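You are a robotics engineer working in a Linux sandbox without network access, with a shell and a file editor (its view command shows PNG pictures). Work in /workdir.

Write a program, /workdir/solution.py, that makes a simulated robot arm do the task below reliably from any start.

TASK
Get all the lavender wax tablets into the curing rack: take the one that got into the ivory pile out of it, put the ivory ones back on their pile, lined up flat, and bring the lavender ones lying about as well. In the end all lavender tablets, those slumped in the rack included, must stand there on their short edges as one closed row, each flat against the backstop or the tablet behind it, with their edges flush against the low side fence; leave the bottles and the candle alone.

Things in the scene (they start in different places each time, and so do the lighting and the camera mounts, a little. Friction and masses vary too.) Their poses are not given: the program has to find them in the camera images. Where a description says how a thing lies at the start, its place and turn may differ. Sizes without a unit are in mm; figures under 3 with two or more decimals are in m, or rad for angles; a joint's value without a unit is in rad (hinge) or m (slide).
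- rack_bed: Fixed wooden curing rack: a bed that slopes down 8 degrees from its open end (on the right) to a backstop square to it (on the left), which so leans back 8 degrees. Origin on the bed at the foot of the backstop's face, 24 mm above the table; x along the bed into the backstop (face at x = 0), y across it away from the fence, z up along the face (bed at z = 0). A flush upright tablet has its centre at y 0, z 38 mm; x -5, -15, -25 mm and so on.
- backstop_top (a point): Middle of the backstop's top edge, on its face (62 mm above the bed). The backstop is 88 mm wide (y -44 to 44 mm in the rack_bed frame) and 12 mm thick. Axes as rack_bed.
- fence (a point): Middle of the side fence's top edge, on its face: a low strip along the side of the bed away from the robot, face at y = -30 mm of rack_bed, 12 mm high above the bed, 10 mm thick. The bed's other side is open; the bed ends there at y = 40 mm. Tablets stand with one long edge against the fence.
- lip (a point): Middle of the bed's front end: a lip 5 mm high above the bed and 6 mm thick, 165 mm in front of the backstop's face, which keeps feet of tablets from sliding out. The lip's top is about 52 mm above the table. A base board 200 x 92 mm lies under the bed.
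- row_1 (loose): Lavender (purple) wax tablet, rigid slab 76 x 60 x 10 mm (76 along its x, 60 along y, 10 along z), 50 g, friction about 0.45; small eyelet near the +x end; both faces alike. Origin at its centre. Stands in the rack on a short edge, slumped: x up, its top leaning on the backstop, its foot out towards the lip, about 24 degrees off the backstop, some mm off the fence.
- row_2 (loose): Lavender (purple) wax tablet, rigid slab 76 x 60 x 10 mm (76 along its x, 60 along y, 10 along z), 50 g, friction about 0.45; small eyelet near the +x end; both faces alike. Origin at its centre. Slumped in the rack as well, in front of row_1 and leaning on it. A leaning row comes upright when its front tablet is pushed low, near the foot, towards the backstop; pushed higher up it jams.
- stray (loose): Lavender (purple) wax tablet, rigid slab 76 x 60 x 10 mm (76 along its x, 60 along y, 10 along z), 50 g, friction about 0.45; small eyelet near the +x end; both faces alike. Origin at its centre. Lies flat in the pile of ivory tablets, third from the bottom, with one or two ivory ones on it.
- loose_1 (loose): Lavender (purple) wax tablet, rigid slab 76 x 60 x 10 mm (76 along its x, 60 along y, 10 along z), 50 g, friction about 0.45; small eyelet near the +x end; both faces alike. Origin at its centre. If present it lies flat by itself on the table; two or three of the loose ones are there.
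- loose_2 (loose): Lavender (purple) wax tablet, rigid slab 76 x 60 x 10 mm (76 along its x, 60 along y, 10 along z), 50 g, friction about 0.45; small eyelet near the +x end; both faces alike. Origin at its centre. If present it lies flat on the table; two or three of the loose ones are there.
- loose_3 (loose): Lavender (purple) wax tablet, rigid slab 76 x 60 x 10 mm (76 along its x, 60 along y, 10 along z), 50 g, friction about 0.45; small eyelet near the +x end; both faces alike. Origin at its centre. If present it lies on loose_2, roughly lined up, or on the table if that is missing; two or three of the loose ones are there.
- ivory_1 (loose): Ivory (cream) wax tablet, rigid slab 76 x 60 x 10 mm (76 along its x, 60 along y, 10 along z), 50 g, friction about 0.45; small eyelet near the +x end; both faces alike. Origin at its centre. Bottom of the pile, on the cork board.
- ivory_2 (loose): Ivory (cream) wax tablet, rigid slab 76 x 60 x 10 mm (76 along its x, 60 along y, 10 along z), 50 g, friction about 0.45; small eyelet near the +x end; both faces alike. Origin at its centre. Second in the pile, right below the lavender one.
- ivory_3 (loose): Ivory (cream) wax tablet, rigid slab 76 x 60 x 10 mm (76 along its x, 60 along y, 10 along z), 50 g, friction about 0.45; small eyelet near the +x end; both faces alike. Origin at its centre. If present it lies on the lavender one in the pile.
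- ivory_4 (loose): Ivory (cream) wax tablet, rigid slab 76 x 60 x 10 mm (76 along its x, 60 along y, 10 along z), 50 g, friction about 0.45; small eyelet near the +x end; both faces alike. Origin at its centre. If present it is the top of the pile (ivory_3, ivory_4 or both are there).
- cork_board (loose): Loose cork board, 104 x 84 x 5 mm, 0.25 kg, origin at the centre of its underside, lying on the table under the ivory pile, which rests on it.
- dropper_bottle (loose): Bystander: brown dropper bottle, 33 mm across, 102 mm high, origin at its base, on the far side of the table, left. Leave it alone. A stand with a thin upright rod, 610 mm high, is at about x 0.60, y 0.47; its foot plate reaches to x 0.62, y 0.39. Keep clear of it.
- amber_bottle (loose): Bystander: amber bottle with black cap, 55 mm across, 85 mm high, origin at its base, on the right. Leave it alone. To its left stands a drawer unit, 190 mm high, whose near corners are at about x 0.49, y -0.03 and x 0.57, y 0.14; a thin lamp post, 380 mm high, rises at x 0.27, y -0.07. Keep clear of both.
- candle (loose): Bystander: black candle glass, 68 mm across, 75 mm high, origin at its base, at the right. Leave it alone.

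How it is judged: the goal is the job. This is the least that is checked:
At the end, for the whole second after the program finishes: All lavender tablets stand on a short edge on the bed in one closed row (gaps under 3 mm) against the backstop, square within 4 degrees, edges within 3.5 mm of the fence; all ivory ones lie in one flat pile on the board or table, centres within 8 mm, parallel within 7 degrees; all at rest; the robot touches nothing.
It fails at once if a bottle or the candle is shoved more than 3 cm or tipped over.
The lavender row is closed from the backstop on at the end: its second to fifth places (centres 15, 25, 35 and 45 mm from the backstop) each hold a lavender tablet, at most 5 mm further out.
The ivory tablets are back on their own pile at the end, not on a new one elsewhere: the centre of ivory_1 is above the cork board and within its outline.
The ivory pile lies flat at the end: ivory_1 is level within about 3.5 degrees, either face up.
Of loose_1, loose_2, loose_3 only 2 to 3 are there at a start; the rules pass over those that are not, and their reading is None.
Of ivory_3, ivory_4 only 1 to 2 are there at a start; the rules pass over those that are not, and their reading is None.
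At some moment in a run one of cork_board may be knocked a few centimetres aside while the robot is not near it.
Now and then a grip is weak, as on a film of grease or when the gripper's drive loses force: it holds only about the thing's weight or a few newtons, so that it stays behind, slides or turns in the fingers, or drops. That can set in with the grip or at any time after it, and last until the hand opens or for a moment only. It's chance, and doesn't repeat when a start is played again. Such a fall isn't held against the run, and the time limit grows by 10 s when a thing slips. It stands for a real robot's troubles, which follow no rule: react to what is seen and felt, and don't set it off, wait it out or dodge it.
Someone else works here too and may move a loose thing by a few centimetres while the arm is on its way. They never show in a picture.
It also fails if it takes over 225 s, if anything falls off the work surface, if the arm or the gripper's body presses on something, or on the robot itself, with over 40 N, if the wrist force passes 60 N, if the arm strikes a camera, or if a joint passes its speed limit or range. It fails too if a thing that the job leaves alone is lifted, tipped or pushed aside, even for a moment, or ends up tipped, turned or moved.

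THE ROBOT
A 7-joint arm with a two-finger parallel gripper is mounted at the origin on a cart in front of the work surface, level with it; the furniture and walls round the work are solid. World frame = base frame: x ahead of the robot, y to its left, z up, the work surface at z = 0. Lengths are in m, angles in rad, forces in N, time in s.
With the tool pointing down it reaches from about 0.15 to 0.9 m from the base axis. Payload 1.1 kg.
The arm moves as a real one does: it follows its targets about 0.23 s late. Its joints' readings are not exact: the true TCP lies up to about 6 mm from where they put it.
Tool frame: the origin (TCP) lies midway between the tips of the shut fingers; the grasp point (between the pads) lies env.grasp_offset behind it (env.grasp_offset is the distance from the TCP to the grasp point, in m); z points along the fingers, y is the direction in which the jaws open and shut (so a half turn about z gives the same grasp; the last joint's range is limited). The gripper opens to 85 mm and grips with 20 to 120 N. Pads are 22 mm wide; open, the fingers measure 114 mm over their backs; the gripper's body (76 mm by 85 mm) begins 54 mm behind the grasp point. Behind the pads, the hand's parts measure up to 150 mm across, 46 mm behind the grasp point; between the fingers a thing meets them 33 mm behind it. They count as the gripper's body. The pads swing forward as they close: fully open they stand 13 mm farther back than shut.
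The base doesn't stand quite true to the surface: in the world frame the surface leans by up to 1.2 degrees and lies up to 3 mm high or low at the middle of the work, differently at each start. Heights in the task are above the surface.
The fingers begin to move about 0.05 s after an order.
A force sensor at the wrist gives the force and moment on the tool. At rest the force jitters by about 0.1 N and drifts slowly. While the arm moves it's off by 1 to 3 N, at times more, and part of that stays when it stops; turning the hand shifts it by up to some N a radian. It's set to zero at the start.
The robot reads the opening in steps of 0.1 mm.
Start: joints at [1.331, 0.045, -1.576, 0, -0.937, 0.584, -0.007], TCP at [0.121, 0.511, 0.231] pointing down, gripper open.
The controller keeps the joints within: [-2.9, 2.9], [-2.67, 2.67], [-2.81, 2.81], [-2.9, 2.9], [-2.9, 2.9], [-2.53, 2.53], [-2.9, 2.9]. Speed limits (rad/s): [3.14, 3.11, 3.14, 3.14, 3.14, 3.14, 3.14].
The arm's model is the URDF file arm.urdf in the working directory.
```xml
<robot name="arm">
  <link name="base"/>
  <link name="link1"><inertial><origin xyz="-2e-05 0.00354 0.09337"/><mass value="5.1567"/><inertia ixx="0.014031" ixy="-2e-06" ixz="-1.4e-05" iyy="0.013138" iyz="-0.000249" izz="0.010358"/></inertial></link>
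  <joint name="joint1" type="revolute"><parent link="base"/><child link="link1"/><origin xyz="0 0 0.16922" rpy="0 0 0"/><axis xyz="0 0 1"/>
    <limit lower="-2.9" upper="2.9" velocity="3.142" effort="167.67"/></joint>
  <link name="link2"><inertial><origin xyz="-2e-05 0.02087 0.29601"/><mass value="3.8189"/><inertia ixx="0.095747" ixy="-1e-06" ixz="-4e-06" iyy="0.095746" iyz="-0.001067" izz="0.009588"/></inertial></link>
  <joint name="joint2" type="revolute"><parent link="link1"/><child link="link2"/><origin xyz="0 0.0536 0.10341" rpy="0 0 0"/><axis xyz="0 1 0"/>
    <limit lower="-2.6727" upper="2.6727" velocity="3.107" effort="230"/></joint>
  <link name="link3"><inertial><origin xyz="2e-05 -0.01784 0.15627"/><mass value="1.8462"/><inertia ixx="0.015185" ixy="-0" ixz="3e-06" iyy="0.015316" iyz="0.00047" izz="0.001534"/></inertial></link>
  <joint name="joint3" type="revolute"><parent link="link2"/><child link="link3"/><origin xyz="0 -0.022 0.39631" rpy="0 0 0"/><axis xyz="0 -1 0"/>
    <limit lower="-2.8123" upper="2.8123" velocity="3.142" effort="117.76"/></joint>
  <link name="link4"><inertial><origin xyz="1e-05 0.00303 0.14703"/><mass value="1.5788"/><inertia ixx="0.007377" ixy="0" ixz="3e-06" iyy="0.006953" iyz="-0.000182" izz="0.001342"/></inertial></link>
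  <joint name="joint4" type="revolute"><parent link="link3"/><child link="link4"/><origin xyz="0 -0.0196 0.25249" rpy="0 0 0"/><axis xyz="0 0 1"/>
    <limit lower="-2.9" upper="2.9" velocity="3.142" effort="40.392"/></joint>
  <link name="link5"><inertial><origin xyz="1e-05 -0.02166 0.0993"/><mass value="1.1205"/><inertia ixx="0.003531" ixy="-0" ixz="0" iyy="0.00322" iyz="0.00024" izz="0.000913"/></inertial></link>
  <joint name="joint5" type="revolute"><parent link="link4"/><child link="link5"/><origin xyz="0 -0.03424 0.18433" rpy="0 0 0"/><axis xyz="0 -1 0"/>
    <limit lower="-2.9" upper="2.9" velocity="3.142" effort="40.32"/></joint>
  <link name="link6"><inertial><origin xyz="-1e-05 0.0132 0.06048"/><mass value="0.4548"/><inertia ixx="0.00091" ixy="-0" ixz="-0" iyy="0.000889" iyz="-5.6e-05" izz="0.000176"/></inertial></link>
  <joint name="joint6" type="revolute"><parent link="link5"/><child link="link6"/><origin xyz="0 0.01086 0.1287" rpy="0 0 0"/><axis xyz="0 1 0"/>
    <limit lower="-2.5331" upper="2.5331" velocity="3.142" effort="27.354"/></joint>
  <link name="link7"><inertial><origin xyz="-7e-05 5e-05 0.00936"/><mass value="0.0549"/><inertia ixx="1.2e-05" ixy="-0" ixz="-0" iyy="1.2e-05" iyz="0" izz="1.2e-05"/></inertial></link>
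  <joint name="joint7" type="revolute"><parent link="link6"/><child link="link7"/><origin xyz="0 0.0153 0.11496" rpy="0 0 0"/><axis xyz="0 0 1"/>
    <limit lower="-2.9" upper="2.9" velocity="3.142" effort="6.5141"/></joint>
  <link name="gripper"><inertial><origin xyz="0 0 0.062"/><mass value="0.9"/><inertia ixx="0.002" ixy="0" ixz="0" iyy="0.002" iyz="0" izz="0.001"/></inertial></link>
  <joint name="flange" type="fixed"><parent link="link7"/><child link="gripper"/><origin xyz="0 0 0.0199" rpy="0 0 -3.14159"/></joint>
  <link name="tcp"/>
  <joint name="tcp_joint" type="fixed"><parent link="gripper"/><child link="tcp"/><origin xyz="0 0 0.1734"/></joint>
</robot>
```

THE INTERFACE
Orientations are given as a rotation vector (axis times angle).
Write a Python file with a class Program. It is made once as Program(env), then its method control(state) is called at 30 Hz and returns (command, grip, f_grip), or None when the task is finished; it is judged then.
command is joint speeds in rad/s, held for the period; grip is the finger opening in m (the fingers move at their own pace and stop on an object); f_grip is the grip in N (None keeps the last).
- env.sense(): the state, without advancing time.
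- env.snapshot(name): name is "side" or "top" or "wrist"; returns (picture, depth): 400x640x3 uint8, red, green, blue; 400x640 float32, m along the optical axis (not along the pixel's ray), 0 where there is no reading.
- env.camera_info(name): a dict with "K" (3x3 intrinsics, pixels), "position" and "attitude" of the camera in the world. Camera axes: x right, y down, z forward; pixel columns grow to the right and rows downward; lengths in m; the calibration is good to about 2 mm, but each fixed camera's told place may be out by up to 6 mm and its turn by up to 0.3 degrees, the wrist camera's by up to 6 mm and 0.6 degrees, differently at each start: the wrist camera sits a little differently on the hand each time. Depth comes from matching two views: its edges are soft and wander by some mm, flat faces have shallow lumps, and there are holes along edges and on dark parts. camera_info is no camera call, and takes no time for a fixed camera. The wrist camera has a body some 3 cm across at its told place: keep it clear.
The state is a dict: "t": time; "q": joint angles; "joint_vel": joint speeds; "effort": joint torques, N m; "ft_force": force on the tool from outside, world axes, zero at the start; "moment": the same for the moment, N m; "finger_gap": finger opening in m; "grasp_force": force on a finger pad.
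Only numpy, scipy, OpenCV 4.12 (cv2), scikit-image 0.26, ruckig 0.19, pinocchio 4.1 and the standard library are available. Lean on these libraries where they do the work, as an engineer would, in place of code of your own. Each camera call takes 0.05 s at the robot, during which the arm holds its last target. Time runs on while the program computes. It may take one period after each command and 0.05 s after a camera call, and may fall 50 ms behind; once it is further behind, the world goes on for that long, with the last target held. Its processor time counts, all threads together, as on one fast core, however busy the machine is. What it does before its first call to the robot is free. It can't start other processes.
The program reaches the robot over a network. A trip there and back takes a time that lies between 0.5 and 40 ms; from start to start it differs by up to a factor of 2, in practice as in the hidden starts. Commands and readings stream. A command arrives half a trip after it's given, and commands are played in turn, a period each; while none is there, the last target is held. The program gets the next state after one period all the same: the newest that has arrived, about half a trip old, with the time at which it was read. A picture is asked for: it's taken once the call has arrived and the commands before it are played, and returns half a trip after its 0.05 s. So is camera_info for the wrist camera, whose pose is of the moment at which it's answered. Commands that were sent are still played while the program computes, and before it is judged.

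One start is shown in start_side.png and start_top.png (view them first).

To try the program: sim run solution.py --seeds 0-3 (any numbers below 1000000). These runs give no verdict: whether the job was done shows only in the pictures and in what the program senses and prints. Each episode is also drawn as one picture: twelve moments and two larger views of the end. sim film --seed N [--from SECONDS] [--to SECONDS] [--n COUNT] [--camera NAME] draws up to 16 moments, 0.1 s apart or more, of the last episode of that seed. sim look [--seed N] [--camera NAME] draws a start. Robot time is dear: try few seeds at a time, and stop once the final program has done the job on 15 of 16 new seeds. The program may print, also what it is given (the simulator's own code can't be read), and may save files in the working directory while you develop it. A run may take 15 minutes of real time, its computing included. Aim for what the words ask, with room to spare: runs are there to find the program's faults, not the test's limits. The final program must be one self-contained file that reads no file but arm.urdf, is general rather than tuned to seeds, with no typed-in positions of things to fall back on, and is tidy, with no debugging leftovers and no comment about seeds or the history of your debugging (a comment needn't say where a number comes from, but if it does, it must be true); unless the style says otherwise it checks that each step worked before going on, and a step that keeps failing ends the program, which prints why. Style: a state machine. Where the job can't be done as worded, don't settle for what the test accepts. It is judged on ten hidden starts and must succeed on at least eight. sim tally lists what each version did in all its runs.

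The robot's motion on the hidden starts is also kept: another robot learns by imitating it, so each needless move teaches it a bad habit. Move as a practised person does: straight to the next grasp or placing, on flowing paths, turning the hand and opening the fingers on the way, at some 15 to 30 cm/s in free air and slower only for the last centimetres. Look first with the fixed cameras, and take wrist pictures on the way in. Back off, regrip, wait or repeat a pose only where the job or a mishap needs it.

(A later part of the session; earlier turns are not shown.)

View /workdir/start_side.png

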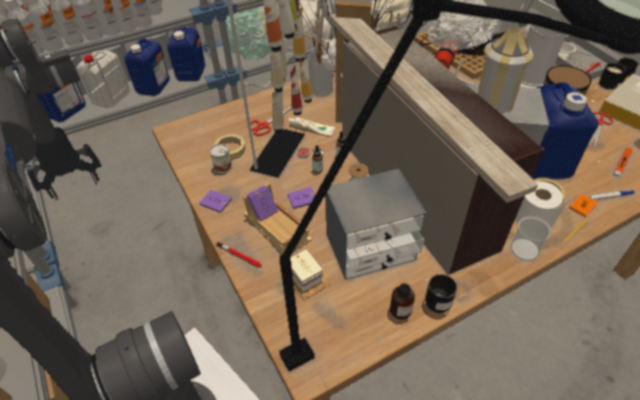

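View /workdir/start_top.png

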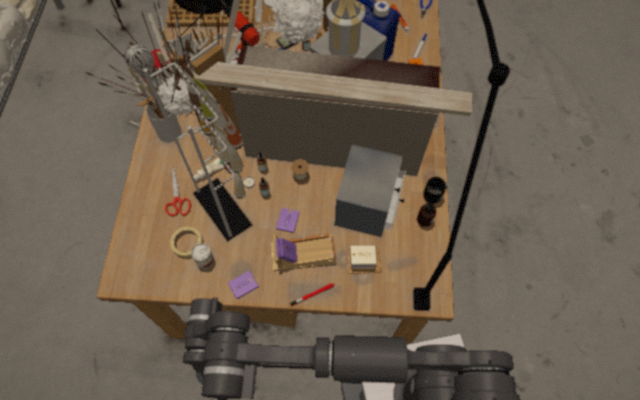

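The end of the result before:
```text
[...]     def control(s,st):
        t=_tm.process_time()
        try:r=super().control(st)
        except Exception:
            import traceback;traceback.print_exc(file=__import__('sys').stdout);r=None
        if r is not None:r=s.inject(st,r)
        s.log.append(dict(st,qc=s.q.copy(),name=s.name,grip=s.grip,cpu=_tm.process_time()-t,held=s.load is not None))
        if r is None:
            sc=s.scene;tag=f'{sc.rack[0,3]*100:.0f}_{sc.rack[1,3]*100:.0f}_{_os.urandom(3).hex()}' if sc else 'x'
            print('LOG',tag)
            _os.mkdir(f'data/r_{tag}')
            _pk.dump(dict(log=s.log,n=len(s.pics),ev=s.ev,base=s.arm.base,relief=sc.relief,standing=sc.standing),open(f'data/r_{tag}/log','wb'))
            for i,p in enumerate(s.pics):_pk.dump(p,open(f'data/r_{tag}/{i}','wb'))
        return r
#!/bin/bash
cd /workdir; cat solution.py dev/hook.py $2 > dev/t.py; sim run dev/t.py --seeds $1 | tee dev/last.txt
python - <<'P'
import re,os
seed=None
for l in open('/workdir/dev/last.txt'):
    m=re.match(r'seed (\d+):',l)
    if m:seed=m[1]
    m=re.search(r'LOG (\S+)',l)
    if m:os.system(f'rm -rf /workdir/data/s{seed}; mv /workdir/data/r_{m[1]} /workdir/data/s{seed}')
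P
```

```bash
cd /workdir && cp solution.py dev/v1.py && PYTHONPATH=dev python - <<'P'
from ed import Ed
e=Ed()
e.rep('''    def note_rack(self, view):
        points = view.sample(3''','''    def note_rack(self, view):
        """Refit the rack, unless the camera is too low to see its bed."""
        if (inv(self.rack) @ view.camera)[2, 3] < 0.035:
            return
        points = view.sample(3''')
e.rep('''        self.rack = fit_rack(points[(np.abs(x) > 0.022) | (z > 0.003)], self.rack,
                             [0.008, 0.005, 0.003, 0.002, 0.0012, 0.001])
''','''        rack = fit_rack(points[(np.abs(x) > 0.022) | (z > 0.003)], self.rack,
                        [0.008, 0.005, 0.003, 0.002, 0.0012, 0.001])
        if abs(np.arccos(rack[2, 2]) - RACK_SLOPE) < np.radians(2) and abs(rack[2, 1]) < np.radians(2):
            self.rack = rack
''')
e.rep('''        approach = [at(-0.028, 0.005, 0.04), at(-0.014, 0.003, 0.008), at(-0.007, 0.001, 0), at(-0.002, 0, 0),
                    at(overrun, 0, 0)]
''','''        approach = [at(-0.03, 0.008, 0.042), at(-0.017, 0.007, 0.012), at(-0.011, 0.005, 0.001),
                    at(-0.006, 0.0015, 0), at(-0.002, 0.0002, 0), at(overrun, 0, 0)]
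''')
e.rep('''            elif last:
                raise Mishap("the tablet is not in view", "search")''','''            elif last and stack.seen < self.now - 0.7:
                raise Mishap("the tablet is not in view", "search")''')
e.rep('''    def note_relief(self, view):''','''    def note_moved_pile(self, view):
        """Follow the pile if a fixed camera shows that it has been pushed aside; return whether it is in view."""
        pile = self.pile
        near = cv2.inRange(view.points, pile.face[:3, 3] - [0.11, 0.11, 0.012], pile.face[:3, 3] + [0.11, 0.11, 0.012]) > 0
        near &= view.pale & view.valid & (np.abs(view.height(view.points) - pile.height) < 0.004)
        for face, misfit in rough_faces(view, near):
            if misfit < 0.012 and plan_distance(face, pile.face) < 0.06:
                if plan_distance(face, pile.face) > 0.014:
                    face[2, 3] = pile.face[2, 3]
                    pile.face = turned_like(face, pile.face)
                return True
        return False

    def note_relief(self, view):''')
e.rep('''        self.target = target
        return "pick"''','''        if self.goes_on_pile(target) and scene.pile.seen < self.now - 1:
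            any(scene.note_moved_pile(self.fixed_view(name)) for name in ("top", "side"))
        self.target = target
        return "pick"''')
e.save()
P
cat dev/off.py | head -40; sim tally | tail -30
```

```text
import sys,time;sys.path.insert(0,'.');sys.path.insert(0,'dev')
from u import pickle,np,cv2
import solution as S
class Env:
    def __init__(s,k): s.d=pickle.load(open(f'data/p0_{k}.pkl','rb'))
    def sense(s): return s.d['st']
    def snapshot(s,n): return s.d[n][:2]
    def camera_info(s,n): return s.d[n][2]
def start(k):
    p=S.Program(Env(k));next(p.step);return p
def desc(f): return f"({f[0,3]:.3f},{f[1,3]:.3f},{f[2,3]:.3f},{np.degrees(np.arctan2(f[1,0],f[0,0])):.0f})"
if __name__=='__main__':
  for k in range(26):
    t=time.process_time()
    try:p=start(k)
    except S.Mishap as e: print(k,e);continue
    t1=time.process_time()-t;sc=p.scene;ob=sc.obstacles()
    print(k,f'{t1:.2f}s rack',desc(sc.rack),'foot',round(sc.row_foot,3),len(sc.standing))
    f=lambda g:[(round(np.degrees(x[1].lean)),round(x[1].turn),round(float(x[0]),1)) for x in g]
    for s in sc.stacks:
        t=time.process_time();d0=desc(s.face);o=''
        if s is sc.pile:
            fl=p.flat_grasps(s,1,ob);s.add(3-s.layers);ob=sc.obstacles();o=f'ivory {f(fl)}'
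        g=p.rack_grasps(s.face,ob);fl=[]
        if not g: fl=p.flat_grasps(s,1,ob)
        if not g or o:print('    ',d0,o,'rack',f(g),'flat',f(fl),f'{time.process_time()-t:.2f}s')
version 1, dev/probe0.py: 2 runs, on seeds 0-1; peak wrist force 0 N, highest fall 0 mm, largest shift of a thing to be left alone 0 mm
version 2, dev/probe1.py: 1 runs, on seeds 1; peak wrist force 25 N, highest fall 0 mm, largest shift of a thing to be left alone 0 mm
version 3, dev/probe0.py: 24 runs, on seeds 2-25; peak wrist force 0 N, highest fall 0 mm, largest shift of a thing to be left alone 0 mm
version 4, dev/t.py: 1 runs, on seeds 6; peak wrist force 29 N, highest fall 0 mm, largest shift of a thing to be left alone 9 mm
version 5, dev/t.py: 1 runs, on seeds 6; peak wrist force 31 N, highest fall 8 mm, largest shift of a thing to be left alone 9 mm
version 6, dev/t.py: 4 runs, on seeds 6-9; peak wrist force 31 N, highest fall 1 mm, largest shift of a thing to be left alone 21 mm
version 7, dev/t.py: 2 runs, on seeds 7-8; peak wrist force 31 N, highest fall 0 mm, largest shift of a thing to be left alone 15 mm
version 8, dev/t.py: 4 runs, on seeds 0-3; peak wrist force 28 N, highest fall 4 mm, largest shift of a thing to be left alone 34 mm
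The program as it stands hasn't run.
```

```bash
cd /workdir && cat dev/last.txt; sim --help; sim tally --help
```

```text
seed 0: ran (68.98 s, 1.09 s of it while the program computed)
  peaks (forces smoothed over 0.04 s; joint_speed as a share of its limit): {'wrist_N': 28.08, 'joint_speed': 0.62}; upsets: ['cork_board knocked at 42.6 s']
  printed:
          row front [-20.4   0.1  38. ] tilt 0.9
       6.9 s  2 tablets stand in the row
       9.7 s  holding 1 lavender
          row front [-30.  -0.  38.] tilt 0.2
      12.5 s  3 tablets stand in the row
      15.0 s  holding 1 lavender
      20.0 s  holding 1 lavender
          row front [-40.5   0.9  38. ] tilt 0.4
      22.7 s  4 tablets stand in the row
      25.6 s  holding 1 lavender
          row front [-50.4   0.6  38.5] tilt 3.2
      28.4 s  check_row: the row is not closed and flush
          row front [-50.7   0.1  38. ] tilt 0.2
      32.5 s  5 tablets stand in the row
      36.3 s  holding 1 ivory
      41.2 s  holding 1 ivory
      45.8 s  pick: the tablet lies elsewhere
      47.7 s  holding 1 lavender
          row front [-60.1   0.2  38.6] tilt 4.4
      51.3 s  check_row: the row is not closed and flush
          row front [-59.8  -0.   38. ] tilt 0.2
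      55.5 s  6 tablets stand in the row
      58.2 s  holding 1 ivory
      61.2 s  3 tablets lie on the pile
      63.8 s  holding 1 ivory
      66.6 s  4 tablets lie on the pile
      67.5 s  done: 6 lavender tablets in the row, 4 ivory ones on the pile
    LOG 53_39_f52104
seed 1: ran (38.18 s, 0.44 s of it while the program computed)
  peaks (forces smoothed over 0.04 s; joint_speed as a share of its limit): {'wrist_N': 19.89, 'joint_speed': 0.61}
  printed:
          row front [-20.4  -0.1  38. ] tilt 0.3
       6.8 s  2 tablets stand in the row
       9.7 s  holding 1 lavender
      11.7 s  stand: the hand met something
          row front [-30.1   0.2  38. ] tilt 0.3
      14.3 s  3 tablets stand in the row
      17.1 s  holding 1 lavender
          row front [-39.9   0.   38. ] tilt 0.2
      20.0 s  4 tablets stand in the row
      22.5 s  holding 2 ivory
      27.8 s  holding 1 lavender
          row front [-49.8   0.4  38. ] tilt 0.1
      30.4 s  5 tablets stand in the row
      33.1 s  holding 2 ivory
      35.7 s  4 tablets lie on the pile
      36.6 s  done: 5 lavender tablets in the row, 4 ivory ones on the pile
    LOG 45_35_7de165
seed 2: ran (46.1 s, 0.72 s of it while the program computed)
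  peaks (forces smoothed over 0.04 s; joint_speed as a share of its limit): {'wrist_N': 20.58, 'joint_speed': 0.62}; upsets: ['cork_board knocked at 37.8 s']
  printed:
          row front [-20.    0.1  38. ] tilt 0.4
       6.9 s  2 tablets stand in the row
       9.9 s  holding 1 lavender
          row front [-30.    0.1  38. ] tilt 0.1
      13.1 s  3 tablets stand in the row
      16.3 s  holding 1 lavender
          row front [-40.1   0.2  38. ] tilt 0.1
      19.5 s  4 tablets stand in the row
      22.5 s  holding 2 ivory
      27.5 s  holding 1 lavender
      28.2 s  lay_aside: the tablet slipped out of the hand
      30.5 s  holding 1 lavender
          row front [-49.9   1.9  38.9] tilt 6.5
      33.6 s  check_row: the row is not closed and flush
          row front [-50.5   0.2  38.1] tilt 0.4
      38.0 s  5 tablets stand in the row
      40.7 s  holding 2 ivory
      41.8 s  restack: the pile lies elsewhere
      43.7 s  4 tablets lie on the pile
      44.6 s  done: 5 lavender tablets in the row, 4 ivory ones on the pile
    LOG 48_29_41ffb0
seed 3: ran (52.25 s, 1.23 s of it while the program computed)
  peaks (forces smoothed over 0.04 s; joint_speed as a share of its limit): {'wrist_N': 24.8, 'joint_speed': 0.62}; upsets: ['loose_1 was moved 25 mm at 1.7 s', 'cork_board knocked at 35.4 s']
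  printed:
          row front [-19.9   0.3  38. ] tilt 0.2
       6.8 s  2 tablets stand in the row
       9.5 s  holding 1 lavender
          row front [-29.9   0.5  38. ] tilt 0.3
      12.4 s  3 tablets stand in the row
      15.4 s  holding 1 lavender
          row front [-40.   -0.1  38. ] tilt 0.1
      18.4 s  4 tablets stand in the row
      20.1 s  pick: the tablet is not in view
      24.2 s  holding 1 ivory
      29.1 s  holding 1 lavender
      33.6 s  holding 1 lavender
          row front [-50.    0.1  38. ] tilt 0.2
      36.8 s  5 tablets stand in the row
      39.3 s  holding 1 ivory
      40.6 s  restack: the pile is not in view
      42.4 s  restack: no clear way to the pile
      46.6 s  holding 1 ivory
      49.9 s  3 tablets lie on the pile
      50.7 s  done: 5 lavender tablets in the row, 3 ivory ones on the pile
    LOG 46_31_fe7736
seed 0 drawn, picture: /workdir/pics/film_39_0.png
seed 1 drawn, picture: /workdir/pics/film_39_1.png
seed 2 drawn, picture: /workdir/pics/film_39_2.png
seed 3 drawn, picture: /workdir/pics/film_39_3.png
4 run
usage: sim [-h] {run,look,film,tally} ...

positional arguments:
  {run,look,film,tally}

options:
  -h, --help            show this help message and exit
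usage: sim tally [-h] [program]

positional arguments:
  program

options:
  -h, --help  show this help message and exit
```

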